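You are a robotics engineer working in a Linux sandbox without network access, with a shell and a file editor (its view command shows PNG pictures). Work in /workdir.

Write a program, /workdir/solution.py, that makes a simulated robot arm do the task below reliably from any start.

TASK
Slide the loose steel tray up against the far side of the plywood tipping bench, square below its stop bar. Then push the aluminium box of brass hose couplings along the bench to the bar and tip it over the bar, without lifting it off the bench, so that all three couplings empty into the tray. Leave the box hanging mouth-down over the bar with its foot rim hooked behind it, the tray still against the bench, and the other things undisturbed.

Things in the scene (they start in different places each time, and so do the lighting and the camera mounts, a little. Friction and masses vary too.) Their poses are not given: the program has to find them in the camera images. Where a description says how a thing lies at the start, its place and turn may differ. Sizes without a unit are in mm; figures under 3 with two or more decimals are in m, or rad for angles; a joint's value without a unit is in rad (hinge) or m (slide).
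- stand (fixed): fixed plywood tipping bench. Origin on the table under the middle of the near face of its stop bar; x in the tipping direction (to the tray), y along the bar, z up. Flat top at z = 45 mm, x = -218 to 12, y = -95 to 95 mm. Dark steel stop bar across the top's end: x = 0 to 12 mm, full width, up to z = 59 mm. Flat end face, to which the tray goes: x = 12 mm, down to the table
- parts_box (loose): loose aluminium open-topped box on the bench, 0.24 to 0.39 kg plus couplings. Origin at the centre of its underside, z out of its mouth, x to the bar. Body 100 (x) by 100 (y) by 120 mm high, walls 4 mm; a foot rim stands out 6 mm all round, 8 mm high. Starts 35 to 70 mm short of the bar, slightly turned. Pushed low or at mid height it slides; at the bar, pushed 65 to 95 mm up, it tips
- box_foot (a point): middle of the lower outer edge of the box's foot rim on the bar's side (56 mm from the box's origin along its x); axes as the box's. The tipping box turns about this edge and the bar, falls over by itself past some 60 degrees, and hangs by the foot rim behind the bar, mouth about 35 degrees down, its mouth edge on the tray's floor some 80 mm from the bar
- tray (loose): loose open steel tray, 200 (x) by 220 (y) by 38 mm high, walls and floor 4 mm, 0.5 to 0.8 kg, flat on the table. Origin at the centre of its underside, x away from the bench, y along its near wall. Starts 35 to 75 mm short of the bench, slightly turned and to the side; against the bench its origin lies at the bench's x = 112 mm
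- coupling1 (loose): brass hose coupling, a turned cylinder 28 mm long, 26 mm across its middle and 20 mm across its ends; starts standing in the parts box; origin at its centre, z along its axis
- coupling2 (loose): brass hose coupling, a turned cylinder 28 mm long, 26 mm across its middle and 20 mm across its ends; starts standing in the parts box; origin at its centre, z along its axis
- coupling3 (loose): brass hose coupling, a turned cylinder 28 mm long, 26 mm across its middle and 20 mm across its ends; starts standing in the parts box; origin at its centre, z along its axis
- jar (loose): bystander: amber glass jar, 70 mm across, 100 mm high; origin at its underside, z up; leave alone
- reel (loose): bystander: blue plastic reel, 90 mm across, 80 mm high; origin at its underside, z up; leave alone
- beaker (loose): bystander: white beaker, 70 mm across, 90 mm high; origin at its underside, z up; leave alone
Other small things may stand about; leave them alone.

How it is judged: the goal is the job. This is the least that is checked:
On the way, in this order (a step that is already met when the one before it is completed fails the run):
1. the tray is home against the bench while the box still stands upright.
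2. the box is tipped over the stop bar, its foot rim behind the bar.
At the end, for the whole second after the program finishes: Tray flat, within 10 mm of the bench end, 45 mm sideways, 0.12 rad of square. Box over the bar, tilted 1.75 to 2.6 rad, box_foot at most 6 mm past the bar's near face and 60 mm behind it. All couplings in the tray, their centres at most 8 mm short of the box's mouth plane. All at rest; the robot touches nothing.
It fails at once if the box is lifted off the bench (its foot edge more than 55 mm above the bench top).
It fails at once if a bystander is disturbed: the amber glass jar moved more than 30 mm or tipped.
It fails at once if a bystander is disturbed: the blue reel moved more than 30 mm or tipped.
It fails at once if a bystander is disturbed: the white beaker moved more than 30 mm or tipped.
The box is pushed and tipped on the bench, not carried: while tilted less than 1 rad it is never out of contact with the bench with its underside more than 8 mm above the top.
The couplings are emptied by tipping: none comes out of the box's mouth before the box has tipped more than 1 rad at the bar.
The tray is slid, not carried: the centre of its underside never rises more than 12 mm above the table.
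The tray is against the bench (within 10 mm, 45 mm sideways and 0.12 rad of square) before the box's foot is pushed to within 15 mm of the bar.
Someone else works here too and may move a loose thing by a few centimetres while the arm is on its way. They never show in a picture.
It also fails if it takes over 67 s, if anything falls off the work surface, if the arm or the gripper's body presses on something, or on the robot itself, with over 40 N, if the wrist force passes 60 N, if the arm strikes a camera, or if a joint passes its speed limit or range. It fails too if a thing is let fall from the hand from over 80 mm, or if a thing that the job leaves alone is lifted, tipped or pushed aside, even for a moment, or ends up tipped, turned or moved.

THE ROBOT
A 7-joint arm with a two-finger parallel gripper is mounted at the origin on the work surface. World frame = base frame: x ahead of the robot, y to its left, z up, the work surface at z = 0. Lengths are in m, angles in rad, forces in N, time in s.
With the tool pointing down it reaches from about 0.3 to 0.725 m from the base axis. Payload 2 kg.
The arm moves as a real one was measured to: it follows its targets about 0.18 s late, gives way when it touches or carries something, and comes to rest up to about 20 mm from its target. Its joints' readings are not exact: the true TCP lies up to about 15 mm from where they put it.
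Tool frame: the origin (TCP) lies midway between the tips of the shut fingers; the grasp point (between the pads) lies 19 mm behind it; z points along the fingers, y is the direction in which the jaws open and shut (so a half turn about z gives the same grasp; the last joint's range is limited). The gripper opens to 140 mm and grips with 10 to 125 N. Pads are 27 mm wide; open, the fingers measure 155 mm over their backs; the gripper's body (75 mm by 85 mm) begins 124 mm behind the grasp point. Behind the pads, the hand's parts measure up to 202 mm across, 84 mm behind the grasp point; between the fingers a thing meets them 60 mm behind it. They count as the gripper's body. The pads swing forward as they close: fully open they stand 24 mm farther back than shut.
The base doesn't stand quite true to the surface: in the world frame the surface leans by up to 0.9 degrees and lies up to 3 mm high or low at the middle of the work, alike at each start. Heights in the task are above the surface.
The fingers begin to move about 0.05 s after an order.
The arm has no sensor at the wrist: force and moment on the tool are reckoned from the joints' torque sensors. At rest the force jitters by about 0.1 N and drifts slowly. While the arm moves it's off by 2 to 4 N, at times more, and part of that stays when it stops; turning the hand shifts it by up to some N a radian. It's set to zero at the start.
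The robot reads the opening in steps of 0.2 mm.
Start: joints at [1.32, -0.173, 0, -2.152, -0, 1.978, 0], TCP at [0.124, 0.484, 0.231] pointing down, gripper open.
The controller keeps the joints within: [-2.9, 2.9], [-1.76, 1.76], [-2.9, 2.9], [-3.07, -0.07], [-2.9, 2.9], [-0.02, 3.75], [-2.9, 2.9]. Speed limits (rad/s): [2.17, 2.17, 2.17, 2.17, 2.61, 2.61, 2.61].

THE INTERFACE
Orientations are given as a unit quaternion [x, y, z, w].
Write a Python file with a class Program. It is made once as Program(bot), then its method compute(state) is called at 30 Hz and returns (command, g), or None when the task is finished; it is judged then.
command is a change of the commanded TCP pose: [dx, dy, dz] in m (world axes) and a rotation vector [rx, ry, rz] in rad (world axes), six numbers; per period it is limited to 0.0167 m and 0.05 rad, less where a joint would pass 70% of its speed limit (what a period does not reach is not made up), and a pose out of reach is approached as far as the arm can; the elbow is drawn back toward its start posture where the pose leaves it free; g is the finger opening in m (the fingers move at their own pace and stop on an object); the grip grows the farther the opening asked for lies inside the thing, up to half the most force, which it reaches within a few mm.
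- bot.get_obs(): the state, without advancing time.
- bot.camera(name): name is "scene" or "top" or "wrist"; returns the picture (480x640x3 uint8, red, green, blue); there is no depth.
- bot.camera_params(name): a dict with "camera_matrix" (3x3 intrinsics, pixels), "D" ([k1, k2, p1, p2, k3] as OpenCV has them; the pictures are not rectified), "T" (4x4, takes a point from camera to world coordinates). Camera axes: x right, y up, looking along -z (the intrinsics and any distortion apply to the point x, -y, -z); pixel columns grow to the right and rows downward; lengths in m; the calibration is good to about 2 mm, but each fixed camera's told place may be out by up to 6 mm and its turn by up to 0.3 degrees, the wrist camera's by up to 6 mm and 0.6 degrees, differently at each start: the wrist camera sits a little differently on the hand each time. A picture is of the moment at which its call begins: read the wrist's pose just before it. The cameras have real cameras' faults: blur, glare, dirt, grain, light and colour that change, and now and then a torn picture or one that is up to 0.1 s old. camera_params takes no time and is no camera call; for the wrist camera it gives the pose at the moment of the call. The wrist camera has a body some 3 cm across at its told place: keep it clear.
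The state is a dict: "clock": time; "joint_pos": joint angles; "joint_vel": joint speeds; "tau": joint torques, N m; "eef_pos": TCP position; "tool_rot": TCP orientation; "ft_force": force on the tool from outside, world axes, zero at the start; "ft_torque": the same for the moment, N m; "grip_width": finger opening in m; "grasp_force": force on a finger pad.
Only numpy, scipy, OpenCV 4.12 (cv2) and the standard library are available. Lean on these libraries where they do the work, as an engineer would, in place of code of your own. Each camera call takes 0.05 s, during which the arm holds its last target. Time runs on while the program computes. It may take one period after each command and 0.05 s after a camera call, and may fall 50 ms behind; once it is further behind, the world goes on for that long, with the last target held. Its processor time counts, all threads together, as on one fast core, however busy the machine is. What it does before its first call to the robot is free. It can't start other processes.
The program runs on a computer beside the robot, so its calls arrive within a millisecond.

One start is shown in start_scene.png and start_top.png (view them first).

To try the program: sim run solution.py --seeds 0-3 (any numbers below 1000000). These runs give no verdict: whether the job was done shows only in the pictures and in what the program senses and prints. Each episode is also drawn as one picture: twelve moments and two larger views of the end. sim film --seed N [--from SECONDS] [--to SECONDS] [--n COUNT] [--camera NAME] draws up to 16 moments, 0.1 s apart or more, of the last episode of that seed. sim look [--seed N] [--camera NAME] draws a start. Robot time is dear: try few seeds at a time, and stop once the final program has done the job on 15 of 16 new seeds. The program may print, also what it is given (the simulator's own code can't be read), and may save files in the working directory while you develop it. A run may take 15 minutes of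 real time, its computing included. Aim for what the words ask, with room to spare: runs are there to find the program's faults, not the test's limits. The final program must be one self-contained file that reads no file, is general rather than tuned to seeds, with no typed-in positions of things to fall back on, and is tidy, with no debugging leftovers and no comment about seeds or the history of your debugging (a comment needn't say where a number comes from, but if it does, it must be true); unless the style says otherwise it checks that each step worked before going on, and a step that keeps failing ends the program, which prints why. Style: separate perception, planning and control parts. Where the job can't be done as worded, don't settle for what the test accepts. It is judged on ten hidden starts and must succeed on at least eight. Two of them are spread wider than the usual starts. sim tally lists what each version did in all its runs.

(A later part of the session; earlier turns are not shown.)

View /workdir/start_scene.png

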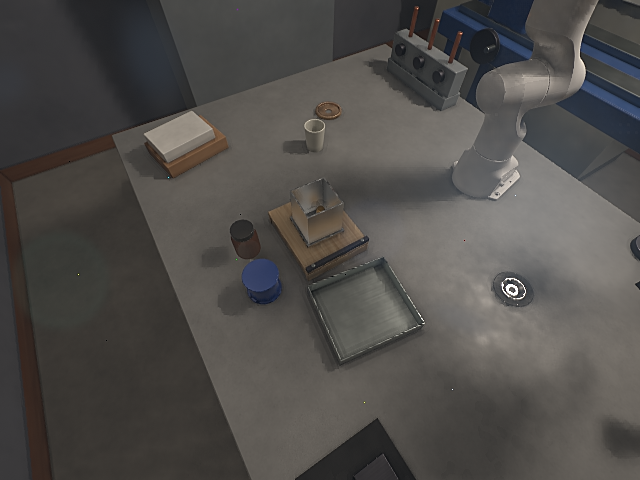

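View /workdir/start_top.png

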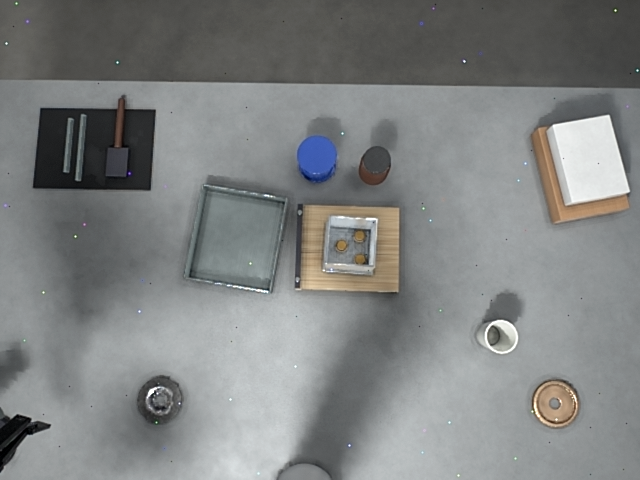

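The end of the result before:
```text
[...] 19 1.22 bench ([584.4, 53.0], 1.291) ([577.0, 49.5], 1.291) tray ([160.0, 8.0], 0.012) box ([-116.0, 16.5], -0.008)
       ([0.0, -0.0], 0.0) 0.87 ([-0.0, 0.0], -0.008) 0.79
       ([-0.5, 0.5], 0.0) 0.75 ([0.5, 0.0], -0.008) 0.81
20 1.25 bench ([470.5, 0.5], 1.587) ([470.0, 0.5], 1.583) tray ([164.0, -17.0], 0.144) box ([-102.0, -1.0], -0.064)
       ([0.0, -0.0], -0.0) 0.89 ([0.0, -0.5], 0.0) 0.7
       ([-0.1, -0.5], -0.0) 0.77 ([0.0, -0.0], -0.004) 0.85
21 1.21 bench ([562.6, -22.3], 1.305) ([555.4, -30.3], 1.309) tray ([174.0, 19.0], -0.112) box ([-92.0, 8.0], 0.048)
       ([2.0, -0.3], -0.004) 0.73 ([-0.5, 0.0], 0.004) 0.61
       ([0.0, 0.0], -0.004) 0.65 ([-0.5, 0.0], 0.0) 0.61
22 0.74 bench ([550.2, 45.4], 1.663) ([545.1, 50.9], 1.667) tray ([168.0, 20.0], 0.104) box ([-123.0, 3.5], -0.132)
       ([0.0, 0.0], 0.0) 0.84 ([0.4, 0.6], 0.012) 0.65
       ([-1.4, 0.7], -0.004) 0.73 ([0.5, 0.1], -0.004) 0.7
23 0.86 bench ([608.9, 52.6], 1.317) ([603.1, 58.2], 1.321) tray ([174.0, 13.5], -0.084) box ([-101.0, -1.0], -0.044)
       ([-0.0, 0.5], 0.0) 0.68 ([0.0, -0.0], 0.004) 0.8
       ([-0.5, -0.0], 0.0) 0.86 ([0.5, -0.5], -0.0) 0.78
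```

```bash
cd /workdir; cat >> p_scene.py <<'E'

    def update(self):
        """Find the tray and the upright box again, and register the wrist camera."""
        wrist = self._view("wrist")
        views = self._fixed_views()
        self._track(views)
        parts = [*alone(BENCH), (TRAY, self.tray), (BOX, self.box)]
        fit = locate([wrist.seen_from(self.bench_for_arm)], parts, np.eye(4), (0.03, 0.03, 0.02), 0.04)
        self.bench_for_arm = self.bench_for_arm @ self._require(fit, "bench from the wrist")
        self.dbg=(fit,views+[wrist.seen_from(self.bench_for_arm)])

    def _track(self, views):
        reach = (0.06, 0.06, 0)
        tray = locate(views, alone(TRAY), self.tray, reach, 0.32, alone(BENCH))
        box = locate(views, alone(BOX), self.box, reach, 0.32, alone(BENCH))
        self.tray, self.box = self._require(tray, "tray"), self._require(box, "box")
        self.q=(tray.quality,box.quality)
E
cat > p_plan.py <<'E'


# ------------------------------------------------------------------------------- planning
# All poses here are TCP poses in the bench's frame.

POINT_DOWN = np.diag([1.0, -1.0, -1.0, 1.0])
PAD_HALF = 0.0135
TRAVEL_HEIGHT = 0.23
TRAY_OPENING, PUSH_OPENING = 0.055, 0.05
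TRAY_GRIP_HEIGHT = 0.016
PUSH_LEAN = 0.35
SLIDE_HEIGHT, TIP_HEIGHT, TIP_END_HEIGHT = 0.032, 0.075, 0.095
TIP_ANGLE = np.radians(72)


def shifted(matrix, x=0.0, y=0.0, z=0.0):
    return pose(x, y, z) @ matrix


def at_height(matrix, z):
    return shifted(matrix, z=z - matrix[2, 3])


def tray_grip(tray):
    """Jaws astride the middle of the tray's far wall."""
    return tray @ pose(TRAY_HALF_X - WALL / 2, 0, TRAY_GRIP_HEIGHT, -np.pi / 2) @ POINT_DOWN


def pusher(point, yaw=0.0):
    """Fingertips' leading corners at `point`; the hand leans back so that only they touch."""
    return pose(*point, yaw, -PUSH_LEAN) @ pose(-PAD_HALF, yaw=np.pi) @ POINT_DOWN


def behind_box(box, gap, height):
    """Pusher square to the box's back wall, `gap` from it and `height` above its underside."""
    return pusher(apply(box, (-BOX_HALF - gap, 0, height)), yaw_of(box))


def tilted_box(y, tilt):
    """The box leaning over the bar, with its foot on the bench and its rim or wall on the bar."""
    on_rim = FOOT_HEIGHT * np.sin(tilt)
    on_wall = ((BAR_TOP - BENCH_TOP) * np.sin(tilt) - (FOOT_HALF - BOX_HALF)) / np.cos(tilt)
    setback = min(max(on_rim, on_wall), 0.012)
    return pose(-setback, y, BENCH_TOP, pitch=tilt) @ pose(-FOOT_HALF)


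def tipping_arc(y):
    """Follow the back wall round, creeping up it so that finger friction helps the tipping."""
    tilts = np.linspace(0, TIP_ANGLE, 13)
    heights = np.linspace(TIP_HEIGHT, TIP_END_HEIGHT, len(tilts))
    return [pusher(apply(tilted_box(y, tilt), (-BOX_HALF, 0, height)))
            for tilt, height in zip(tilts, heights)]
E
cat > p_ctrl.py <<'E'


# -------------------------------------------------------------------------------- control

def difference(target, origin):
    """Shift and rotation vector, in world axes, that take `origin` to `target`."""
    turn = Rotation.from_matrix(target[:3, :3] @ origin[:3, :3].T).as_rotvec()
    return np.r_[target[:3, 3] - origin[:3, 3], turn]


def displaced(origin, change):
    result = origin.copy()
    result[:3, :3] = Rotation.from_rotvec(change[3:]).as_matrix() @ origin[:3, :3]
    result[:3, 3] += change[:3]
    return result


def limited(change, shift, turn):
    return change / max(1, np.linalg.norm(change[:3]) / shift, np.linalg.norm(change[3:]) / turn)


class Arm:
    """Moves are generators that yield one command a period. Poses are in the world frame.

    The arm lags and stops short of its targets, so an integral trim is added to them.
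    """
    PERIOD, LAG_PERIODS = 1 / 30, 6
    TRIM_GAIN = 0.08
    TURN_SPEED = 0.9

    def __init__(self, state):
        self.sense(state)
        self.target = self.commanded = self.tcp
        self.recent_targets = deque([self.tcp], maxlen=self.LAG_PERIODS)
        self.trim = np.zeros(6)
        self.opening = state["grip_width"]

    def sense(self, state):
        self.state = state
        self.tcp = pose(*state["eef_pos"])
        self.tcp[:3, :3] = Rotation.from_quat(state["tool_rot"]).as_matrix()
        self.force = np.array(state["ft_force"])

    def _command(self, target, trim_gain):
        self.trim += trim_gain * difference(self.recent_targets[0], self.tcp)
        self.trim = limited(self.trim, 0.04, 0.15)
        self.target = target
        self.recent_targets.append(target)
        change = limited(difference(displaced(target, self.trim), self.commanded), 0.0165, 0.049)
        self.commanded = displaced(self.commanded, change)
        return change, self.opening

    def wait(self, seconds):
        for _ in range(round(seconds / self.PERIOD)):
            yield self._command(self.target, 0)

    def settle(self, tolerance=0.002, timeout=1.0):
        for i in range(round(timeout / self.PERIOD)):
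            error = np.linalg.norm(self.target[:3, 3] - self.tcp[:3, 3])
            if i >= self.LAG_PERIODS and error < tolerance:
                break
            yield self._command(self.target, self.TRIM_GAIN)
        yield from self.wait(0.2)

    def move(self, waypoints, speed, guard=25.0):
        """Go through the waypoints. If the force changes by `guard`, stop and return True."""
        path = np.array([self.target, *waypoints])
        legs = [difference(b, a) for a, b in zip(path, path[1:])]
        times = np.cumsum([0] + [max(np.linalg.norm(leg[:3]) / speed,
                                     np.linalg.norm(leg[3:]) / self.TURN_SPEED, 1e-3)
                                 for leg in legs])
        ramp = min(0.15 + speed, times[-1])
        count = int(np.ceil((times[-1] + ramp) / self.PERIOD))
        ticks = np.arange(count) + 0.5
        pace = np.minimum(1, np.minimum(ticks, count - ticks) * self.PERIOD / ramp)
        free_force = self.force
        for time in np.cumsum(pace) / pace.sum() * times[-1]:
            if np.linalg.norm(self.force - free_force) > guard:
                self.target = self.tcp
                self.recent_targets.extend([self.tcp] * self.LAG_PERIODS)
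                return True
            leg = min(np.searchsorted(times, time), len(legs)) - 1
            share = (time - times[leg]) / (times[leg + 1] - times[leg])
            yield self._command(displaced(path[leg], share * legs[leg]), self.TRIM_GAIN)
        return False

    def grip(self, opening, seconds):
        self.opening = opening
        yield from self.wait(seconds)
E
cat > p_prog.py <<'E'


# ----------------------------------------------------------------------------------- task

class Program:
    def __init__(self, bot):
        self.scene = Scene(bot)
        self.arm = None
        self.steps = self._job()

    def compute(self, state):
        self.arm = self.arm or Arm(state)
        self.arm.sense(state)
        try:
            return next(self.steps, None)
        except StepFailed as failure:
            print("Stopped:", failure)
            return None

    def _move(self, waypoints, speed, **options):
        frame = self.scene.bench_for_arm
        return (yield from self.arm.move([frame @ p for p in waypoints], speed, **options))

    def _hand(self):
        return np.linalg.inv(self.scene.bench_for_arm) @ self.arm.target

    def _job(self):
        scene, arm = self.scene, self.arm
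        scene.survey()
        arm.opening = TRAY_OPENING
        yield from self._move([at_height(tray_grip(scene.tray), 0.12)], 0.3)
        yield from arm.settle()
        scene.update()
        yield from self._move([at_height(tray_grip(scene.tray), 0.07)], 0.12)
        yield from arm.settle()
        scene.update()
        yield from self._move([tray_grip(scene.tray)], 0.06, guard=12)
        yield from arm.settle()
        yield from arm.grip(0, 0.9)
        scene.update()
        yield from self._move([tray_grip(pose(TRAY_HOME_X + 0.015))], 0.05)
        yield from self._move([tray_grip(pose(TRAY_HOME_X - 0.02))], 0.02, guard=10)
        yield from arm.wait(0.3)
        scene.update()
        yield from arm.grip(TRAY_OPENING, 0.7)
        yield from self._move([at_height(self._hand(), TRAVEL_HEIGHT)], 0.2)
        arm.opening = PUSH_OPENING
        yield from self._move([at_height(behind_box(scene.box, 0.03, 0), TRAVEL_HEIGHT)], 0.3)
        yield from arm.settle()
        scene.update()
        yield from self._move([behind_box(scene.box, 0.03, 0.14), behind_box(scene.box, 0.03, SLIDE_HEIGHT)], 0.12, guard=12)
        yield from arm.settle()
        scene.update()
        y = scene.box[1, 3]
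        at_bar = pose(-FOOT_HALF, y, BENCH_TOP)
        yield from self._move([behind_box(scene.box, 0, SLIDE_HEIGHT), behind_box(at_bar, 0.015, SLIDE_HEIGHT)], 0.05)
        yield from self._move([behind_box(at_bar, -0.015, SLIDE_HEIGHT)], 0.02, guard=8)
        yield from arm.wait(0.3)
        yield from self._move([behind_box(at_bar, 0.015, SLIDE_HEIGHT), behind_box(at_bar, 0.015, TIP_HEIGHT)], 0.08)
        yield from arm.settle()
        scene.update()
        yield from self._move(tipping_arc(scene.box[1, 3]), 0.07)
        yield from arm.wait(0.6)
        yield from self._move([at_height(shifted(self._hand(), -0.03), TRAVEL_HEIGHT), pusher((-0.15, 0, TRAVEL_HEIGHT))], 0.2)
        yield from arm.settle()
E
cat > p_dev.py <<'E'

import pickle, time as _t
_P=Program
class RecBot:
    def __init__(s,b): s.b=b; s.rec=[]
    def camera_params(s,n):
        p=s.b.camera_params(n); s.rec.append([n,s.b.get_obs()['clock'],p,[]]); return p
    def camera(s,n):
        im=s.b.camera(n); s.rec[-1][3].append(im); return im
def _f(T): return '(%.1f %.1f %.1f y%.3f)'%(*(T[:3,3]*1000),yaw_of(T))
class Program(_P):
    def __init__(s,bot):
        s.rb=RecBot(bot); super().__init__(s.rb); s.log=[]; s.looks=[]
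        sc=s.scene
        for nm in ('survey','update','inspect'):
            if hasattr(sc,nm): s.wrap(nm)
    def wrap(s,nm):
        sc=s.scene; f=getattr(sc,nm)
        def g(*a,**k):
            t=s.rb.b.get_obs()['clock']; n=len(s.rb.rec); pre=(sc.bench_for_arm,sc.tray,sc.box)
            try: r=f(*a,**k)
            finally: s.looks.append((nm,n,len(s.rb.rec),sc.bench_for_arm,sc.tray,sc.box,pre))
            print('%.1f-%.1f'%(t,s.rb.b.get_obs()['clock']),nm,'bench',_f(sc.bench_for_arm),'tray',_f(sc.tray),'box',_f(sc.box),'hand',_f(np.linalg.inv(sc.bench_for_arm)@s.arm.tcp),'' if r is None else r)
            return r
        setattr(sc,nm,g)
    def compute(s,st):
        r=super().compute(st); a=s.arm
        s.log.append(dict(st,target=a.target,trim=a.trim.copy(),tcp=a.tcp,bench=s.scene.bench_for_arm,op=a.opening))
        if r is None:
            for n in ('top','scene','wrist'): s.rb.camera_params(n); s.rb.camera(n)
            fn='/workdir/data/r%d.pkl'%_t.time_ns()
            pickle.dump(dict(log=s.log,rec=s.rb.rec,looks=s.looks,seen=s.scene.bench_seen_by),open(fn,'wb')); print(fn)
        return r
E
cat > go.sh <<'E'
#!/bin/bash
cd /workdir
cat p_head.py p_perc.py p_scene.py p_plan.py p_ctrl.py p_prog.py > solution.py
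cat solution.py p_dev.py $2 > dev.py
sim run dev.py --seeds $1 | tee last.log
python3 - <<'F'
import re,os
for blk in open('/workdir/last.log').read().split('seed ')[1:]:
    m=re.search(r'/workdir/data/r\d+\.pkl',blk)
    if m: os.rename(m.group(0),'/workdir/data/run%s.pkl'%re.match(r'\d+',blk).group(0))
F
E
cat > tr.py <<'E'
import pickle,sys,numpy as np
from solution import *
d=pickle.load(open(f'data/run{sys.argv[1]}.pkl','rb')); a,b,k=float(sys.argv[2]),float(sys.argv[3]),int(sys.argv[4])
f=lambda v,p=1:' '.join('%6.*f'%(p,x) for x in v)
for l in d['log'][::k]:
    if a<=l['clock']<=b:
        B=np.linalg.inv(l['bench']);R=B[:3,:3]; e=difference(l['target'],l['tcp'])
        print('%5.2f'%l['clock'],'tcp',f((B@l['tcp'])[:3,3]*1e3),'| err',f(R@e[:3]*1e3),'|',f(R@e[3:]*1e3,0),'| trim',f(R@l['trim'][:3]*1e3),'| F',f(R@l['ft_force']),'| w %.1f'%(l['grip_width']*1e3))
E
chmod +x go.sh; time ./go.sh 3; python3 tr.py 3 0 60 5
```

```text
seed 3: ran (37.01 s, 2.19 s of it while the program computed)
  peaks (forces smoothed over 0.04 s; joint_speed as a share of its limit): {'wrist_N': 13.05, 'joint_speed': 0.26}
  printed:
    0.0-1.6 survey bench (508.4 -20.0 0.0 y1.617) tray (152.0 -1.5 0.0 y-0.096) box (-100.0 -14.5 45.0 y0.012) hand (520.7 361.0 229.6 y2.845) 
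    4.8-5.3 update bench (514.0 -22.3 11.0 y1.601) tray (152.0 -1.5 0.0 y-0.096) box (-100.0 -15.0 45.0 y0.012) hand (255.2 -4.5 111.5 y1.477) 
    7.0-7.4 update bench (517.5 -21.2 10.5 y1.605) tray (152.0 -1.5 0.0 y-0.096) box (-100.0 -15.0 45.0 y0.012) hand (250.3 -9.8 70.0 y1.469) 
    10.7-11.0 update bench (513.4 -19.3 10.0 y1.605) tray (150.0 -1.5 0.0 y-0.092) box (-100.0 -15.0 45.0 y0.012) hand (248.7 -16.2 15.5 y1.480) 
    13.6-13.9 update bench (513.9 -19.3 10.0 y1.605) tray (112.0 8.5 0.0 y0.008) box (-100.0 -15.0 45.0 y0.012) hand (211.6 3.7 15.1 y1.580) 
    19.5-20.0 update bench (509.2 -28.5 3.0 y1.601) tray (113.5 9.0 0.0 y0.004) box (-99.5 -14.5 45.0 y0.008) hand (-184.2 -26.0 240.7 y0.013) 
    22.8-23.2 update bench (511.6 -24.9 4.5 y1.601) tray (113.5 9.0 0.0 y0.004) box (-99.5 -14.5 45.0 y0.012) hand (-196.0 -14.8 71.0 y0.012) 
    28.8-29.3 update bench (511.1 -25.4 5.0 y1.605) tray (113.5 9.0 0.0 y0.004) box (-55.5 -14.0 45.0 y0.004) hand (-133.7 -15.0 116.8 y0.001) 
    /workdir/data/r1799221731937932192.pkl
seed 3 drawn, picture: /workdir/pics/film_25_3.png
1 run
 0.00 tcp  520.7  361.0  229.6 | err   -0.2   -0.3   -0.1 |     -0     -0     -1 | trim    0.0    0.0    0.0 | F    0.0    0.0    0.0 | w 140.0
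 1.73 tcp  520.7  361.0  229.5 | err   -7.6  -10.4   -3.0 |     -0     -0    -38 | trim    0.0    0.0    0.0 | F   -0.1    0.5   -0.2 | w 113.5
 1.90 tcp  517.2  356.7  227.3 | err  -22.1  -30.8   -8.1 |     -3     -4   -116 | trim   -0.3   -0.6    0.0 | F    0.2    2.3   -1.7 | w 71.8
 2.07 tcp  505.4  336.1  219.3 | err  -37.6  -47.6  -11.1 |    -10     -9   -181 | trim   -1.9   -2.2    0.4 | F   -0.1    1.6   -1.7 | w 55.0
 2.23 tcp  482.1  298.0  207.6 | err  -42.7  -48.6  -10.9 |    -15     -8   -195 | trim   -5.1   -3.4    1.5 | F    1.5    2.6   -0.9 | w 55.0
 2.40 tcp  449.1  253.5  196.6 | err  -38.3  -43.3  -11.4 |    -12     -4   -188 | trim   -7.6   -2.7    2.6 | F   -2.3   -0.6   -3.0 | w 55.0
 2.57 tcp  415.5  214.0  186.9 | err  -33.2  -42.9  -13.2 |     -7      2   -180 | trim   -7.9   -1.0    3.1 | F   -1.6    1.6   -0.9 | w 55.0
 2.73 tcp  384.6  179.1  177.7 | err  -30.8  -47.1  -15.6 |     -0      8   -176 | trim   -6.8   -0.2    2.9 | F   -0.9    0.5   -2.1 | w 55.0
 2.90 tcp  355.1  145.6  170.2 | err  -29.9  -52.7  -19.6 |      6     16   -174 | trim   -5.2   -1.7    1.2 | F   -1.5   -0.4   -1.0 | w 55.0
 3.07 tcp  325.3  110.4  157.2 | err  -28.6  -56.7  -18.2 |     12     16   -176 | trim   -3.2   -5.0   -1.0 | F   -1.3    1.5   -1.4 | w 55.0
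 3.23 tcp  294.9   71.1  143.0 | err  -24.2  -53.0  -14.4 |     16      2   -166 | trim   -0.5   -9.0   -2.0 | F   -1.6    1.7   -1.5 | w 55.0
 3.40 tcp  269.4   31.3  130.7 | err  -14.6  -34.9   -8.5 |     12     -8   -111 | trim    2.2  -12.3   -2.3 | F   -4.4    1.5   -1.0 | w 55.0
 3.57 tcp  253.0   -0.2  120.6 | err   -3.5  -10.7   -0.6 |      7    -11    -41 | trim    4.1  -13.6   -1.8 | F   -1.9    0.5   -1.9 | w 55.0
 3.73 tcp  246.9  -17.7  114.5 | err    2.7    6.8    5.5 |      6    -13      6 | trim    5.4  -11.9   -0.1 | F   -1.2    0.1   -1.7 | w 55.0
 3.90 tcp  249.2  -21.5  114.2 | err    0.4   10.6    5.8 |      8    -10     15 | trim    6.1   -8.0    2.4 | F   -3.0    1.2   -1.7 | w 55.0
 4.07 tcp  252.9  -21.1  114.8 | err   -3.3   10.2    5.2 |      8     -7     12 | trim    5.3   -3.8    4.5 | F   -2.7    0.7   -1.5 | w 55.0
 4.23 tcp  253.9  -20.1  115.1 | err   -4.3    9.2    4.9 |      6     -5     11 | trim    3.7    0.0    6.6 | F   -3.0    0.5   -1.2 | w 55.0
 4.40 tcp  253.3  -18.5  117.7 | err   -3.8    7.6    2.3 |      2     -2     12 | trim    2.0    3.4    8.0 | F   -3.7    1.7   -1.6 | w 55.0
 4.57 tcp  252.9  -17.2  121.2 | err   -3.3    6.3   -1.2 |      0      1     14 | trim    0.7    6.1    8.0 | F   -3.0    0.7   -2.0 | w 55.0
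 4.73 tcp  252.7  -15.0  122.5 | err   -3.1    4.1   -2.5 |     -1      4     14 | trim    0.7    6.1    8.0 | F   -1.8    0.5   -2.0 | w 55.0
 5.42 tcp  255.5   -3.0  111.1 | err   -3.6    0.8   -5.6 |     -4      6     12 | trim   -0.5    6.7    7.3 | F   -1.4   -0.1   -2.3 | w 55.0
 5.59 tcp  254.7   -1.5  109.5 | err   -3.8   -4.2  -18.2 |     -8      5      6 | trim   -1.8    7.1    6.5 | F   -1.2   -1.8   -1.7 | w 55.0
 5.76 tcp  251.3    2.2  103.1 | err   -1.4  -11.7  -27.6 |    -14      3      3 | trim   -2.2    5.3    4.3 | F   -2.5   -1.0    0.5 | w 55.0
 5.92 tcp  248.2   -0.1   88.7 | err    1.4  -10.8  -18.7 |     -9      2      7 | trim   -1.8    1.9    0.0 | F   -1.9    1.6   -1.7 | w 55.0
 6.09 tcp  246.8   -4.1   73.1 | err    2.7   -6.8   -3.1 |     -6     -2      9 | trim   -0.8   -1.2   -2.6 | F   -1.8   -0.1   -1.1 | w 55.0
 6.26 tcp  247.4   -5.7   65.3 | err    2.2   -5.2    4.7 |     -5     -4      9 | trim    0.2   -3.5   -1.6 | F   -3.1   -0.1    0.0 | w 55.0
 6.42 tcp  248.5   -6.6   64.9 | err    1.0   -4.3    5.1 |     -3     -1      7 | trim    0.8   -5.3    0.5 | F   -3.3    0.0    0.0 | w 55.0
 6.59 tcp  249.5   -8.3   66.3 | err    0.1   -2.6    3.7 |     -1      1      5 | trim    1.0   -6.7    2.2 | F   -2.0    0.1   -0.0 | w 55.0
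 6.76 tcp  250.4  -10.6   68.1 | err   -0.8   -0.3    1.9 |      3      4      3 | trim    0.8   -7.2    3.2 | F   -2.6    0.4   -0.7 | w 55.0
 6.92 tcp  251.1  -12.1   69.3 | err   -1.6    1.2    0.7 |      5      6      2 | trim    0.8   -7.2    3.2 | F   -2.4    2.0   -2.2 | w 55.0
 7.53 tcp  250.8   -9.7   70.0 | err   -2.2    1.2   -2.0 |      5      8      2 | trim    0.1   -6.7    3.4 | F   -3.9    1.7   -2.0 | w 55.0
 7.70 tcp  250.9   -9.5   69.9 | err   -2.2    0.6  -10.9 |      5      9      3 | trim   -0.8   -6.3    3.4 | F   -3.8    1.2   -1.2 | w 55.0
 7.87 tcp  250.4   -8.2   66.4 | err   -1.5   -1.2  -17.2 |     -1      7      3 | trim   -1.7   -6.2    2.0 | F   -2.7   -0.5   -0.8 | w 55.0
 8.03 tcp  250.0   -8.4   56.8 | err   -0.9   -1.4  -17.5 |     -5      4      4 | trim   -2.2   -6.6   -0.4 | F   -3.0   -0.0    0.5 | w 55.0
 8.20 tcp  249.9  -10.3   43.9 | err   -0.6    0.0  -14.4 |     -5      1      3 | trim   -2.5   -6.6   -2.0 | F   -3.8    0.4   -1.9 | w 55.0
 8.37 tcp  250.0  -12.2   31.3 | err   -0.5    1.5  -11.3 |     -4     -2      2 | trim   -2.8   -6.0   -2.3 | F   -2.8    0.3   -0.6 | w 55.0
 8.53 tcp  250.1  -13.2   20.6 | err   -0.5    2.3   -4.6 |     -2     -3      1 | trim   -3.1   -5.1   -2.0 | F   -2.5    0.5   -2.3 | w 55.0
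 8.70 tcp  249.8  -12.8   14.0 | err   -0.3    1.9    2.0 |     -2     -3      0 | trim   -3.3   -4.2   -1.4 | F   -1.8   -0.1   -1.1 | w 55.0
 8.87 tcp  249.9  -12.6   13.1 | err   -0.3    1.7    2.9 |     -2     -2     -0 | trim   -3.4   -3.5   -0.3 | F   -1.2    0.5   -1.3 | w 55.0
 9.03 tcp  250.1  -12.9   13.2 | err   -0.5    2.0    2.8 |     -1     -1     -1 | trim   -3.6   -2.7    0.9 | F   -1.0    0.2   -1.2 | w 55.0
 9.20 tcp  250.2  -12.9   13.2 | err   -0.6    2.0    2.8 |     -1     -1     -1 | trim   -3.8   -1.9    2.0 | F   -1.2    0.5   -1.2 | w 55.0
 9.37 tcp  250.2  -12.9   13.2 | err   -0.6    2.0    2.8 |     -1     -1     -2 | trim   -4.1   -1.1    3.1 | F   -1.2    0.8   -1.2 | w 55.0
 9.53 tcp  250.2  -12.9   13.2 | err   -0.6    2.0    2.8 |     -1     -0     -2 | trim   -4.3   -0.3    4.3 | F   -1.2    0.6   -0.8 | w 55.0
 9.70 tcp  250.1  -12.5   13.9 | err   -0.6    1.6    2.1 |     -1      0     -3 | trim   -4.3   -0.3    4.3 | F   -1.5    0.6   -1.0 | w 55.0
 9.87 tcp  250.0  -12.2   14.7 | err   -0.5    1.4    1.3 |     -0      1     -3 | trim   -4.3   -0.3    4.3 | F   -1.6    0.3   -1.8 | w 45.2
10.03 tcp  250.8  -12.4   15.0 | err   -1.3    1.5    1.0 |      1      2     -4 | trim   -4.3   -0.3    4.3 | F    1.4   -1.2   -1.6 | w 3.6
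10.20 tcp  250.7  -12.2   15.0 | err   -1.1    1.3    1.0 |      2      1     -6 | trim   -4.3   -0.3    4.3 | F   -1.3    0.2   -2.5 | w 2.1
10.37 tcp  250.7  -12.2   15.0 | err   -1.2    1.3    1.0 |      1      2     -6 | trim   -4.3   -0.3    4.3 | F   -1.4    0.5   -2.8 | w 2.1
10.53 tcp  250.7  -12.2   15.0 | err   -1.2    1.3    1.0 |      1      2     -5 | trim   -4.3   -0.3    4.3 | F   -1.3    0.5   -2.6 | w 2.1
11.06 tcp  248.7  -16.2   15.5 | err   -1.6    1.6    1.0 |      1      3     -3 | trim   -4.5   -0.1    4.4 | F   -1.4    0.6   -2.6 | w 2.1
11.22 tcp  248.7  -16.2   15.5 | err   -6.4    4.8    0.9 |      1      3     17 | trim   -5.0    0.4    4.8 | F   -0.9    0.3   -3.0 | w 2.1
11.39 tcp  248.5  -15.9   15.5 | err  -12.9    8.9    0.8 |      4      5     41 | trim   -6.2    1.4    5.2 | F    0.6   -0.6   -3.1 | w 2.1
11.56 tcp  245.8  -12.0   15.4 | err  -16.8    9.4    0.7 |      4      7     45 | trim   -9.3    3.1    5.6 | F    1.8   -1.5   -3.1 | w 2.1
11.72 tcp  238.1   -6.0   15.2 | err  -13.0    6.0    0.8 |      1      6     28 | trim  -12.7    4.4    5.9 | F    1.6    0.1   -3.5 | w 2.1
11.89 tcp  228.0   -0.7   15.1 | err   -4.0    0.7    0.9 |     -1      3      4 | trim  -14.7    4.9    6.3 | F    1.4   -1.4   -5.0 | w 2.1
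12.06 tcp  222.1    1.9   15.0 | err   -1.3   -1.9    1.0 |     -1      0     -6 | trim  -14.3    4.5    6.7 | F    0.6   -0.4   -4.0 | w 2.1
12.22 tcp  219.8    2.6   15.0 | err   -2.4   -2.6    1.0 |     -1     -0     -7 | trim  -13.5    3.5    7.1 | F    1.3   -0.5   -4.6 | w 2.1
12.39 tcp  218.2    2.6   15.0 | err   -4.0   -2.6    1.0 |     -1     -0     -6 | trim  -13.3    2.5    7.5 | F    1.1   -0.4   -3.5 | w 2.1
12.56 tcp  215.6    2.2   15.0 | err   -4.8   -2.2    1.0 |     -2     -0     -3 | trim  -13.5    1.5    7.9 | F    2.6    0.2   -4.8 | w 2.1
12.72 tcp  212.3    1.8   15.0 | err   -4.8   -1.8    1.0 |     -2     -0     -1 | trim  -13.8    0.8    8.3 | F    4.4    3.8   -5.2 | w 2.1
12.89 tcp  211.9    2.6   15.0 | err   -7.7   -2.6    1.0 |     -3     -1     -5 | trim  -14.8   -0.2    8.7 | F    4.7    2.6   -5.2 | w 2.1
13.06 tcp  211.5    3.2   15.0 | err  -10.6   -3.2    1.0 |     -3     -0     -8 | trim  -17.0   -1.4    9.1 | F    6.8    2.3   -6.4 | w 2.1
13.22 tcp  211.3    3.1   15.0 | err  -13.8   -3.1    1.0 |     -2      1     -8 | trim  -20.4   -2.6    9.5 | F    9.3    2.9   -6.3 | w 2.1
13.39 tcp  211.6    3.2   15.1 | err   -0.3   -0.1   -0.1 |      0      1     -1 | trim  -20.4   -2.6    9.5 | F    5.0    0.5   -7.4 | w 2.1
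13.56 tcp  211.6    3.7   15.1 | err   -0.3   -0.1   -0.1 |      1      1     -1 | trim  -20.4   -2.6    9.5 | F    5.5    0.8   -7.1 | w 2.1
14.08 tcp  206.8    1.8   16.1 | err    4.5    1.8   -1.0 |      3     -2      2 | trim  -20.4   -2.6    9.5 | F    0.2    1.1   -2.8 | w 28.5
14.25 tcp  198.1   -1.9   18.4 | err   13.2    5.5   -3.4 |      8     -3      9 | trim  -20.4   -2.6    9.5 | F   -2.0    0.2   -2.4 | w 55.0
14.42 tcp  196.8   -2.1   19.0 | err   14.5    5.8   -4.0 |      8     -3     10 | trim  -20.4   -2.6    9.5 | F   -2.9   -0.1   -3.0 | w 55.0
14.58 tcp  196.7   -1.8   18.8 | err   14.6    5.4   -3.8 |      8     -3     10 | trim  -20.4   -2.6    9.5 | F   -1.9    1.1   -2.9 | w 55.0
14.75 tcp  196.7   -1.7   18.8 | err   14.6    5.4    4.1 |      8     -3     10 | trim  -14.6   -0.5    8.0 | F   -1.5    1.4   -3.3 | w 55.0
14.92 tcp  199.2   -2.0   20.9 | err   12.1    5.7   25.6 |     11     -1      6 | trim   -9.1    1.7    6.9 | F   -3.2    0.8   -3.7 | w 55.0
15.08 tcp  203.7    1.3   33.8 | err    7.6    2.3   45.7 |      9      0     -2 | trim   -5.4    3.3    8.4 | F   -4.5    1.0   -5.5 | w 55.0
15.25 tcp  207.5    4.8   65.1 | err    3.8   -1.2   47.5 |      4      0    -10 | trim   -3.3    3.3   11.8 | F   -1.9   -0.4   -3.0 | w 55.0
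15.42 tcp  209.8    5.1  105.6 | err    1.5   -1.5   40.1 |      4      1    -14 | trim   -2.4    2.7   13.2 | F   -3.6    0.1   -3.4 | w 55.0
15.58 tcp  210.3    5.1  143.4 | err    1.1   -1.4   35.3 |      6      2    -15 | trim   -1.9    2.1   12.0 | F   -0.4    1.2   -2.5 | w 55.0
15.75 tcp  210.3    5.0  175.9 | err    1.0   -1.4   34.0 |      4      2    -15 | trim   -1.5    1.6   10.3 | F   -1.9   -1.4   -2.8 | w 55.0
15.92 tcp  210.6    4.4  205.2 | err    0.7   -0.8   22.0 |      2      1    -15 | trim   -1.2    1.1    9.5 | F   -2.5   -0.5   -1.6 | w 55.0
16.08 tcp  211.1    3.2  226.8 | err   -0.9    0.4    3.2 |      4      1    -17 | trim   -1.0    1.1    9.1 | F   -2.9   -0.1   -4.6 | w 55.0
16.25 tcp  211.3    2.4  233.8 | err  -13.7    0.5   -3.8 |     13     -7    -56 | trim   -1.0    1.5    7.8 | F   -2.3    0.6   -0.7 | w 50.0
16.42 tcp  205.7    3.1  233.3 | err  -34.6   -1.4   -3.3 |     24    -27   -123 | trim   -2.2    1.7    6.4 | F   -1.0    1.3   -0.2 | w 50.0
16.58 tcp  180.5   -0.2  232.2 | err  -46.6    0.0   -2.2 |     34    -51   -181 | trim   -3.8    2.1    5.3 | F    2.2    1.6   -2.9 | w 50.0
16.75 tcp  140.4   -3.9  231.0 | err  -44.2    1.9   -1.0 |     33    -52   -192 | trim   -4.1    3.5    4.7 | F   -2.3    1.7   -2.3 | w 50.0
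16.92 tcp   97.1   -4.5  230.2 | err  -38.7    0.7   -0.2 |     32    -44   -186 | trim   -2.3    5.0    4.5 | F   -1.2    0.7   -2.4 | w 50.0
17.08 tcp   59.1   -1.8  229.9 | err  -38.5   -3.8    0.1 |     33    -37   -179 | trim    0.6    5.1    4.5 | F   -3.2   -0.6   -0.5 | w 50.0
17.25 tcp   25.6    2.0  229.8 | err  -42.7   -9.5    0.2 |     36    -32   -175 | trim    2.4    3.1    4.6 | F   -2.1    0.5   -2.7 | w 50.0
17.42 tcp   -8.0    2.2  230.4 | err  -46.9  -11.6   -0.4 |     37    -30   -173 | trim    2.4   -0.5    4.6 | F   -3.1    1.3   -1.9 | w 50.0
17.58 tcp  -43.8   -1.4  230.6 | err  -48.8   -9.8   -0.6 |     36    -30   -171 | trim    1.2   -3.9    4.3 | F   -2.4    0.3   -0.6 | w 50.0
17.75 tcp  -81.5   -6.2  229.9 | err  -48.8   -6.9    0.1 |     32    -31   -171 | trim   -0.2   -6.2    4.2 | F   -1.4    1.1   -1.6 | w 50.0
17.92 tcp -120.0  -10.4  229.1 | err  -44.8   -4.4    0.9 |     27    -29   -157 | trim   -1.5   -7.5    4.5 | F   -2.0    1.8   -1.4 | w 50.0
18.08 tcp -157.0  -13.4  228.8 | err  -28.7   -2.4    1.2 |     15    -19   -103 | trim   -2.4   -8.1    4.9 | F   -1.4    1.0   -1.7 | w 50.0
18.25 tcp -184.8  -15.2  228.3 | err   -7.9   -0.9    1.7 |      1     -8    -35 | trim   -2.2   -8.4    5.5 | F   -3.6    2.6   -2.3 | w 50.0
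18.42 tcp -197.8  -16.7  227.9 | err    5.1    0.6    2.1 |     -9     -2      8 | trim   -0.5   -8.4    6.3 | F   -5.1    2.2   -3.7 | w 50.0
18.58 tcp -195.9  -20.0  228.9 | err    3.3    3.8    1.1 |     -9      1     14 | trim    1.4   -7.4    7.0 | F   -3.6    2.4   -3.4 | w 50.0
18.75 tcp -191.2  -22.6  229.3 | err   -1.5    6.5    0.7 |     -7      6     10 | trim    1.5   -5.1    7.3 | F   -3.1    2.5   -2.9 | w 50.0
18.92 tcp -189.9  -23.2  229.1 | err   -2.8    7.0    0.9 |     -5     11      8 | trim    0.5   -2.3    7.6 | F   -2.9    1.9   -2.2 | w 50.0
19.08 tcp -190.7  -22.9  229.8 | err   -2.0    6.8    0.2 |     -2     16     11 | trim   -0.5    0.4    7.8 | F   -2.9    1.8   -2.9 | w 50.0
19.25 tcp -192.3  -22.0  231.7 | err   -0.4    5.9   -1.7 |      0     14     10 | trim   -0.9    3.0    7.5 | F   -3.2    2.9   -1.6 | w 50.0
19.42 tcp -193.4  -20.7  233.4 | err    0.8    4.6   -3.4 |      0      9      5 | trim   -0.9    3.0    7.5 | F   -3.6    2.0   -1.7 | w 50.0
20.06 tcp -183.4  -25.3  240.7 | err   -0.7    3.9   -7.5 |      0      9     -0 | trim   -0.9    4.1    6.3 | F   -2.8    1.2   -1.7 | w 50.0
20.23 tcp -183.1  -23.1  238.5 | err   -3.4    3.5  -20.7 |     -4     10     -4 | trim   -1.1    5.2    4.9 | F   -2.9    3.0   -0.7 | w 50.0
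20.39 tcp -185.3  -20.9  227.0 | err   -4.1    3.6  -28.6 |     -7      6      2 | trim   -1.4    5.5    3.0 | F   -3.3    2.2   -1.0 | w 50.0
20.56 tcp -188.2  -18.0  206.5 | err   -4.0    2.8  -27.6 |    -10      2     15 | trim   -1.6    5.8    1.0 | F   -2.5    0.3   -1.1 | w 50.0
20.73 tcp -189.7  -14.0  185.4 | err   -2.5   -1.3  -26.3 |     -9     -0     22 | trim   -2.2    5.4   -0.2 | F   -2.9    2.6    0.4 | w 50.0
20.89 tcp -190.3  -11.2  165.8 | err   -1.8   -4.1  -26.4 |     -6     -3     16 | trim   -3.0    4.2   -1.3 | F   -3.5    0.6   -1.7 | w 50.0
21.06 tcp -190.8  -10.8  145.5 | err   -1.4   -4.5  -25.9 |     -4     -6      8 | trim   -3.6    2.4   -2.3 | F   -3.3    2.1   -2.6 | w 50.0
21.23 tcp -191.7  -11.4  124.3 | err   -0.5   -3.8  -24.4 |     -4     -8      1 | trim   -4.0    0.7   -2.8 | F   -4.0    2.5    0.2 | w 50.0
21.39 tcp -193.1  -12.0  103.0 | err    0.9   -3.2  -21.8 |     -6     -9     -4 | trim   -3.9   -0.7   -2.7 | F   -4.4    1.0   -1.2 | w 50.0
21.56 tcp -194.3  -12.2   83.0 | err    2.1   -3.0  -10.4 |     -8    -10     -7 | trim   -3.2   -1.9   -2.2 | F   -4.0    3.0   -1.6 | w 50.0
21.73 tcp -194.4  -12.2   69.8 | err    2.3   -3.0    2.6 |    -11     -8     -7 | trim   -2.3   -3.1   -1.2 | F   -2.8    0.8   -0.4 | w 50.0
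21.89 tcp -194.1  -12.9   67.5 | err    1.9   -2.4    4.9 |     -9     -6     -7 | trim   -1.5   -4.2    0.7 | F   -2.7    1.5    0.0 | w 50.0
22.06 tcp -193.8  -13.9   67.8 | err    1.6   -1.4    4.6 |     -6     -4     -6 | trim   -0.8   -4.9    2.5 | F   -2.7    1.7   -1.2 | w 50.0
22.23 tcp -193.2  -14.8   68.1 | err    1.0   -0.5    4.2 |     -3     -1     -5 | trim   -0.3   -5.2    4.3 | F   -3.4    2.3   -1.4 | w 50.0
22.39 tcp -192.8  -15.5   69.1 | err    0.6    0.2    3.3 |     -0      1     -5 | trim    0.0   -5.2    5.8 | F   -2.6    2.5   -1.3 | w 50.0
22.56 tcp -192.7  -16.4   70.8 | err    0.5    1.2    1.5 |      3      1     -5 | trim    0.2   -5.0    6.6 | F   -2.9    2.9   -2.0 | w 50.0
22.73 tcp -192.6  -17.2   72.3 | err    0.4    1.9    0.1 |      6      2     -4 | trim    0.2   -5.0    6.6 | F   -3.3    2.6   -2.2 | w 50.0
23.32 tcp -195.5  -15.2   71.3 | err    3.3    2.2   -0.3 |      8      4     -4 | trim    0.2   -4.0    6.4 | F   -2.9    1.1   -2.5 | w 50.0
23.49 tcp -194.0  -15.9   71.5 | err    9.7    2.3   -0.1 |      9      5     -5 | trim    0.2   -2.9    6.2 | F   -3.2    1.5   -2.8 | w 50.0
23.66 tcp -188.0  -16.9   71.8 | err   11.9    2.7   -0.1 |     10      8    -13 | trim    0.8   -1.6    6.0 | F   -3.6    0.8   -2.3 | w 50.0
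23.82 tcp -179.7  -17.0   72.1 | err   11.7    2.1    0.1 |     11      9    -16 | trim    1.7   -0.3    5.8 | F   -3.7    2.4   -1.0 | w 50.0
23.99 tcp -170.8  -16.4   72.6 | err   10.9    1.2   -0.3 |      9      9    -11 | trim    2.3    0.6    5.6 | F   -4.4    2.0   -1.4 | w 50.0
24.16 tcp -161.8  -16.1   73.2 | err   10.2    1.1   -0.8 |      6      7     -9 | trim    2.5    1.0    5.3 | F   -7.9    3.4   -2.6 | w 50.0
24.32 tcp -158.9  -16.4   73.4 | err   15.4    1.6   -1.0 |      9     -3     -3 | trim    3.9    1.6    4.9 | F   -5.9    3.2   -1.4 | w 50.0
24.49 tcp -153.2  -16.0   73.4 | err   17.3    1.4   -1.1 |      8     -7      1 | trim    6.9    2.1    4.5 | F   -8.4    0.8   -2.1 | w 50.0
24.66 tcp -143.6  -15.8   73.4 | err   10.0    1.3   -1.1 |      5     -9      2 | trim    9.8    2.5    4.1 | F   -6.7    2.3   -1.7 | w 50.0
24.82 tcp -135.6  -15.4   73.4 | err    4.2    0.9   -1.1 |      2     -9      0 | trim   11.4    3.0    3.7 | F   -6.7    1.1   -2.7 | w 50.0
24.99 tcp -133.0  -15.0   73.4 | err    4.8    0.5   -1.0 |      1     -9     -0 | trim   11.7    3.2    3.3 | F   -6.4    1.5   -1.8 | w 50.0
25.16 tcp -132.0  -14.7   73.3 | err    7.1    0.2   -1.0 |      1     -9     -0 | trim   12.6    3.3    2.9 | F   -6.7    1.7   -0.7 | w 50.0
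25.32 tcp -129.7  -14.4   73.3 | err    8.1   -0.1   -0.9 |      0     -9     -1 | trim   14.1    3.4    2.5 | F   -8.4    1.0   -0.2 | w 50.0
25.49 tcp -125.6  -14.0   73.1 | err    7.3   -0.5   -0.7 |     -1     -6     -1 | trim   15.7    3.2    2.2 | F   -8.6    1.4   -0.4 | w 50.0
25.66 tcp -121.0  -13.8   73.0 | err    6.0   -0.7   -0.7 |     -1     -4     -2 | trim   16.7    3.0    1.9 | F   -8.4    2.2    0.4 | w 50.0
25.82 tcp -117.5  -13.9   73.0 | err    5.7   -0.6   -0.7 |     -0     -3     -1 | trim   17.4    2.7    1.6 | F  -10.2    2.1    0.4 | w 50.0
25.99 tcp -117.3  -13.9   73.1 | err    8.8   -0.6   -0.7 |      2     -6     -1 | trim   18.8    2.4    1.3 | F  -11.0    1.6   -0.1 | w 50.0
26.16 tcp -117.1  -14.1   73.2 | err   11.8   -0.4   -0.8 |      4     -9      1 | trim   21.5    2.2    1.0 | F  -12.1    1.5    0.4 | w 50.0
26.32 tcp -116.6  -14.9   73.4 | err    0.0    0.0    0.0 |      0      0      0 | trim   24.5    2.2    0.7 | F  -14.4    3.6    0.5 | w 50.0
26.49 tcp -116.9  -15.0   73.5 | err    0.3    0.1   -0.2 |      2     -2      1 | trim   24.5    2.2    0.7 | F  -11.2    2.8   -0.0 | w 50.0
26.66 tcp -116.9  -15.0   73.5 | err   -0.4    0.1   -0.2 |      3     -3      1 | trim   24.5    2.2    0.7 | F  -11.0    2.7    0.2 | w 50.0
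26.82 tcp -117.0  -15.0   73.5 | err   -8.8    0.3   -0.7 |      6     -9      1 | trim   24.7    2.3    0.7 | F  -10.6    2.3   -0.2 | w 50.0
26.99 tcp -117.6  -14.9   73.5 | err  -16.1    0.4    4.0 |     10    -15      3 | trim   23.6    2.3    0.5 | F   -6.1    0.6   -1.0 | w 50.0
27.16 tcp -118.0  -13.9   73.9 | err  -15.7   -0.6   16.7 |      8     -9     10 | trim   18.5    2.3    0.3 | F   -6.4   -0.5   -3.9 | w 50.0
27.32 tcp -118.3  -10.8   78.8 | err  -15.4   -3.7   24.7 |     -3      3      9 | trim   12.3    1.3    2.9 | F   -4.6    2.3   -5.2 | w 50.0
27.49 tcp -119.5  -10.8   91.6 | err  -14.2   -3.7   22.1 |    -11     19      4 | trim    6.4   -0.4    6.8 | F   -2.1    2.8   -3.2 | w 50.0
27.66 tcp -123.9  -15.0  107.3 | err   -9.8    0.5    8.1 |     -5     23      2 | trim    1.7   -0.9    9.7 | F   -3.9    2.6   -2.9 | w 50.0
27.82 tcp -128.1  -18.1  117.1 | err   -5.6    3.6   -1.7 |      4     20      4 | trim   -1.2    0.1   10.1 | F   -5.1    3.2   -2.9 | w 50.0
27.99 tcp -129.6  -18.5  118.9 | err   -4.1    4.0   -3.5 |      7     18      5 | trim   -3.0    1.7    8.8 | F   -4.4    2.3   -2.1 | w 50.0
28.16 tcp -131.0  -17.5  118.5 | err   -2.7    3.0   -3.1 |      5     14      3 | trim   -4.3    3.1    7.4 | F   -2.5    2.3   -2.5 | w 50.0
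28.32 tcp -132.4  -16.3  117.9 | err   -1.2    1.8   -2.5 |      2      9     -1 | trim   -5.0    4.0    6.3 | F   -3.6    0.6   -2.3 | w 50.0
28.49 tcp -133.4  -15.6  117.6 | err   -0.2    1.1   -2.2 |      1      6     -3 | trim   -5.2    4.6    5.4 | F   -2.1    1.2   -2.6 | w 50.0
28.66 tcp -133.9  -15.1  117.4 | err    0.2    0.6   -2.0 |     -0      4     -5 | trim   -5.2    4.8    4.9 | F   -1.9    0.4   -2.3 | w 50.0
28.82 tcp -133.7  -15.0  116.8 | err    0.6    0.5   -1.9 |     -1      3     -5 | trim   -5.2    4.8    4.8 | F   -1.5    0.5   -2.6 | w 50.0
29.43 tcp -133.7  -15.0  116.8 | err    6.8    0.7   -1.7 |     -1      3     -3 | trim   -5.0    5.0    4.0 | F   -1.6    0.5   -2.5 | w 50.0
29.59 tcp -132.7  -14.3  116.1 | err   15.8    0.3    2.0 |     -2      4     -2 | trim   -4.2    5.1    3.3 | F   -2.5    0.4   -1.6 | w 50.0
29.76 tcp -124.9  -12.9  115.3 | err   14.1   -1.1   12.6 |    -10      7     -4 | trim   -1.7    4.8    3.4 | F   -3.1    1.7   -2.2 | w 50.0
29.93 tcp -116.0  -14.4  121.5 | err   12.5    0.4   15.4 |     -9      1     -5 | trim    0.2    4.7    4.8 | F   -6.3    1.6   -3.9 | w 50.0
30.09 tcp -111.1  -15.3  131.5 | err   15.7    1.3   13.7 |     -0     -8     -1 | trim    2.2    5.1    6.5 | F   -7.1    2.5   -3.6 | w 50.0
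30.26 tcp -104.3  -16.2  141.7 | err   17.7    2.2   11.0 |      7    -16      1 | trim    5.0    5.9    7.5 | F   -6.3    1.5   -4.5 | w 50.0
30.43 tcp  -94.1  -15.9  151.0 | err   16.8    1.9    8.4 |      7    -18     -0 | trim    7.6    6.7    7.9 | F   -7.0    1.1   -2.9 | w 50.0
30.59 tcp  -83.2  -15.3  158.8 | err   15.9    1.3    6.4 |      3    -18     -2 | trim    9.4    7.3    7.7 | F   -5.0    1.5   -3.8 | w 50.0
30.76 tcp  -72.7  -14.8  164.9 | err   15.9    0.8    5.0 |     -0    -17     -2 | trim   10.8    7.7    7.4 | F   -5.4    1.6   -2.5 | w 50.0
30.93 tcp  -60.8  -14.5  169.9 | err   15.0    0.5    3.7 |     -1    -10     -1 | trim   11.8    8.0    7.1 | F   -5.4    0.6   -1.6 | w 50.0
31.09 tcp  -48.3  -14.3  173.7 | err   13.7    0.3    2.7 |     -1     -3     -1 | trim   12.2    8.1    6.8 | F   -4.7    0.9   -2.9 | w 50.0
31.26 tcp  -34.7  -13.5  176.7 | err   11.4   -0.5    1.7 |     -3      4     -1 | trim   11.7    8.0    6.5 | F   -4.5    2.4   -3.2 | w 50.0
31.43 tcp  -21.5  -12.0  178.7 | err    9.8   -2.0    0.3 |     -7      7     -4 | trim   10.3    7.5    6.2 | F   -4.4    2.2   -1.2 | w 50.0
31.59 tcp   -9.8  -10.0  180.1 | err    9.6   -4.0   -1.9 |    -12      9     -5 | trim    8.7    6.2    5.9 | F   -5.1    2.3   -0.7 | w 50.0
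31.76 tcp    1.4   -8.4  180.4 | err    9.8   -5.6   -4.1 |    -16     11     -7 | trim    7.0    4.1    5.2 | F   -5.6    1.6   -1.1 | w 50.0
31.93 tcp   11.9   -9.2  178.6 | err   10.6   -4.8   -5.0 |    -13      9     -6 | trim    5.7    2.0    4.4 | F   -3.2    1.8   -3.4 | w 50.0
32.09 tcp   22.2  -11.5  175.0 | err    9.2   -2.5   -4.0 |     -7      4     -3 | trim    4.8    0.7    3.9 | F   -3.4    3.1   -2.6 | w 50.0
32.26 tcp   31.5  -13.0  170.8 | err    1.4   -1.0   -0.2 |     -4      1     -2 | trim    4.4    0.3    3.8 | F   -3.6    2.4   -3.2 | w 50.0
32.42 tcp   38.0  -13.0  169.6 | err   -5.1   -1.0    0.9 |     -3      3     -3 | trim    4.4    0.3    3.8 | F   -3.3    2.9   -1.8 | w 50.0
32.59 tcp   38.4  -12.9  169.7 | err   -5.5   -1.1    0.9 |     -2      3     -3 | trim    4.4    0.3    3.8 | F   -4.1    3.0   -2.4 | w 50.0
32.76 tcp   38.5  -12.9  169.6 | err   -5.6   -1.1    0.9 |     -2      3     -3 | trim    4.4    0.3    3.8 | F   -4.2    3.0   -1.4 | w 50.0
32.92 tcp   38.0  -13.0  169.8 | err   -7.3   -1.0    5.2 |     -2      3     -2 | trim    2.7   -0.1    4.1 | F   -3.6    2.4   -1.3 | w 50.0
33.09 tcp   35.9  -13.3  170.9 | err  -14.4   -0.7   22.2 |      0      2      2 | trim    0.9   -0.4    4.6 | F   -0.3    2.6   -1.4 | w 50.0
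33.26 tcp   27.7  -15.2  180.3 | err  -20.7    1.2   41.5 |     12      1     15 | trim   -0.7   -0.3    6.9 | F   -2.3    1.5   -4.8 | w 50.0
33.42 tcp   16.4  -15.5  208.2 | err  -37.0    3.5   21.2 |     16      8     20 | trim   -2.8    0.3   10.3 | F   -3.4    2.3   -3.3 | w 50.0
33.59 tcp   -7.1  -14.3  234.0 | err  -46.1    5.0   -5.6 |     16      1     29 | trim   -5.2    0.9   11.3 | F   -1.2    0.9   -2.7 | w 50.0
33.76 tcp  -41.5   -7.5  241.0 | err  -44.4    1.0  -13.5 |     14     -5     31 | trim   -7.7    0.7    7.1 | F   -2.7    1.8   -2.1 | w 50.0
33.92 tcp  -77.5   -2.8  236.4 | err  -41.0   -0.9   -9.8 |      9     -4     23 | trim   -9.0   -0.8    2.8 | F   -2.4    1.1   -2.6 | w 50.0
34.09 tcp -111.5   -1.5  228.3 | err  -35.9    0.2   -2.5 |      2     -1     13 | trim   -9.3   -2.2    1.0 | F   -2.3    1.1   -1.6 | w 50.0
34.26 tcp -142.1   -1.4  222.9 | err  -19.3    1.3    2.5 |     -3      1      5 | trim   -9.6   -2.7    1.6 | F   -2.7    1.8   -2.4 | w 50.0
34.42 tcp -161.9   -2.0  221.4 | err   -0.8    2.0    4.0 |     -4      4      2 | trim   -9.2   -2.3    3.2 | F   -2.7    2.5   -2.4 | w 50.0
34.59 tcp -167.0   -3.2  222.7 | err    4.3    3.2    2.6 |     -4      3     -0 | trim   -7.8   -1.2    4.6 | F   -2.3    1.7   -4.3 | w 50.0
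34.76 tcp -166.2   -4.1  224.4 | err    3.6    4.1    1.0 |     -3      2     -4 | trim   -6.2    0.3    5.2 | F   -2.9    1.6   -2.9 | w 50.0
34.92 tcp -164.9   -4.6  224.3 | err    2.2    4.6    1.1 |     -4      1     -8 | trim   -5.1    2.1    5.6 | F   -3.5    1.4   -3.3 | w 50.0
35.09 tcp -164.6   -4.7  224.4 | err    1.9    4.7    1.0 |     -3      1     -9 | trim   -4.4    3.9    6.0 | F   -4.0    1.9   -3.4 | w 50.0
35.26 tcp -165.3   -4.5  225.1 | err    2.6    4.5    0.3 |     -2      1     -8 | trim   -3.5    5.7    6.2 | F   -3.2    2.5   -3.8 | w 50.0
35.42 tcp -166.0   -4.4  226.7 | err    3.3    4.4   -1.3 |      1      1     -7 | trim   -3.0    6.5    6.2 | F   -3.4    2.7   -1.7 | w 50.0

real	1m25.978s
user	0m0.106s
sys	0m0.033s
```

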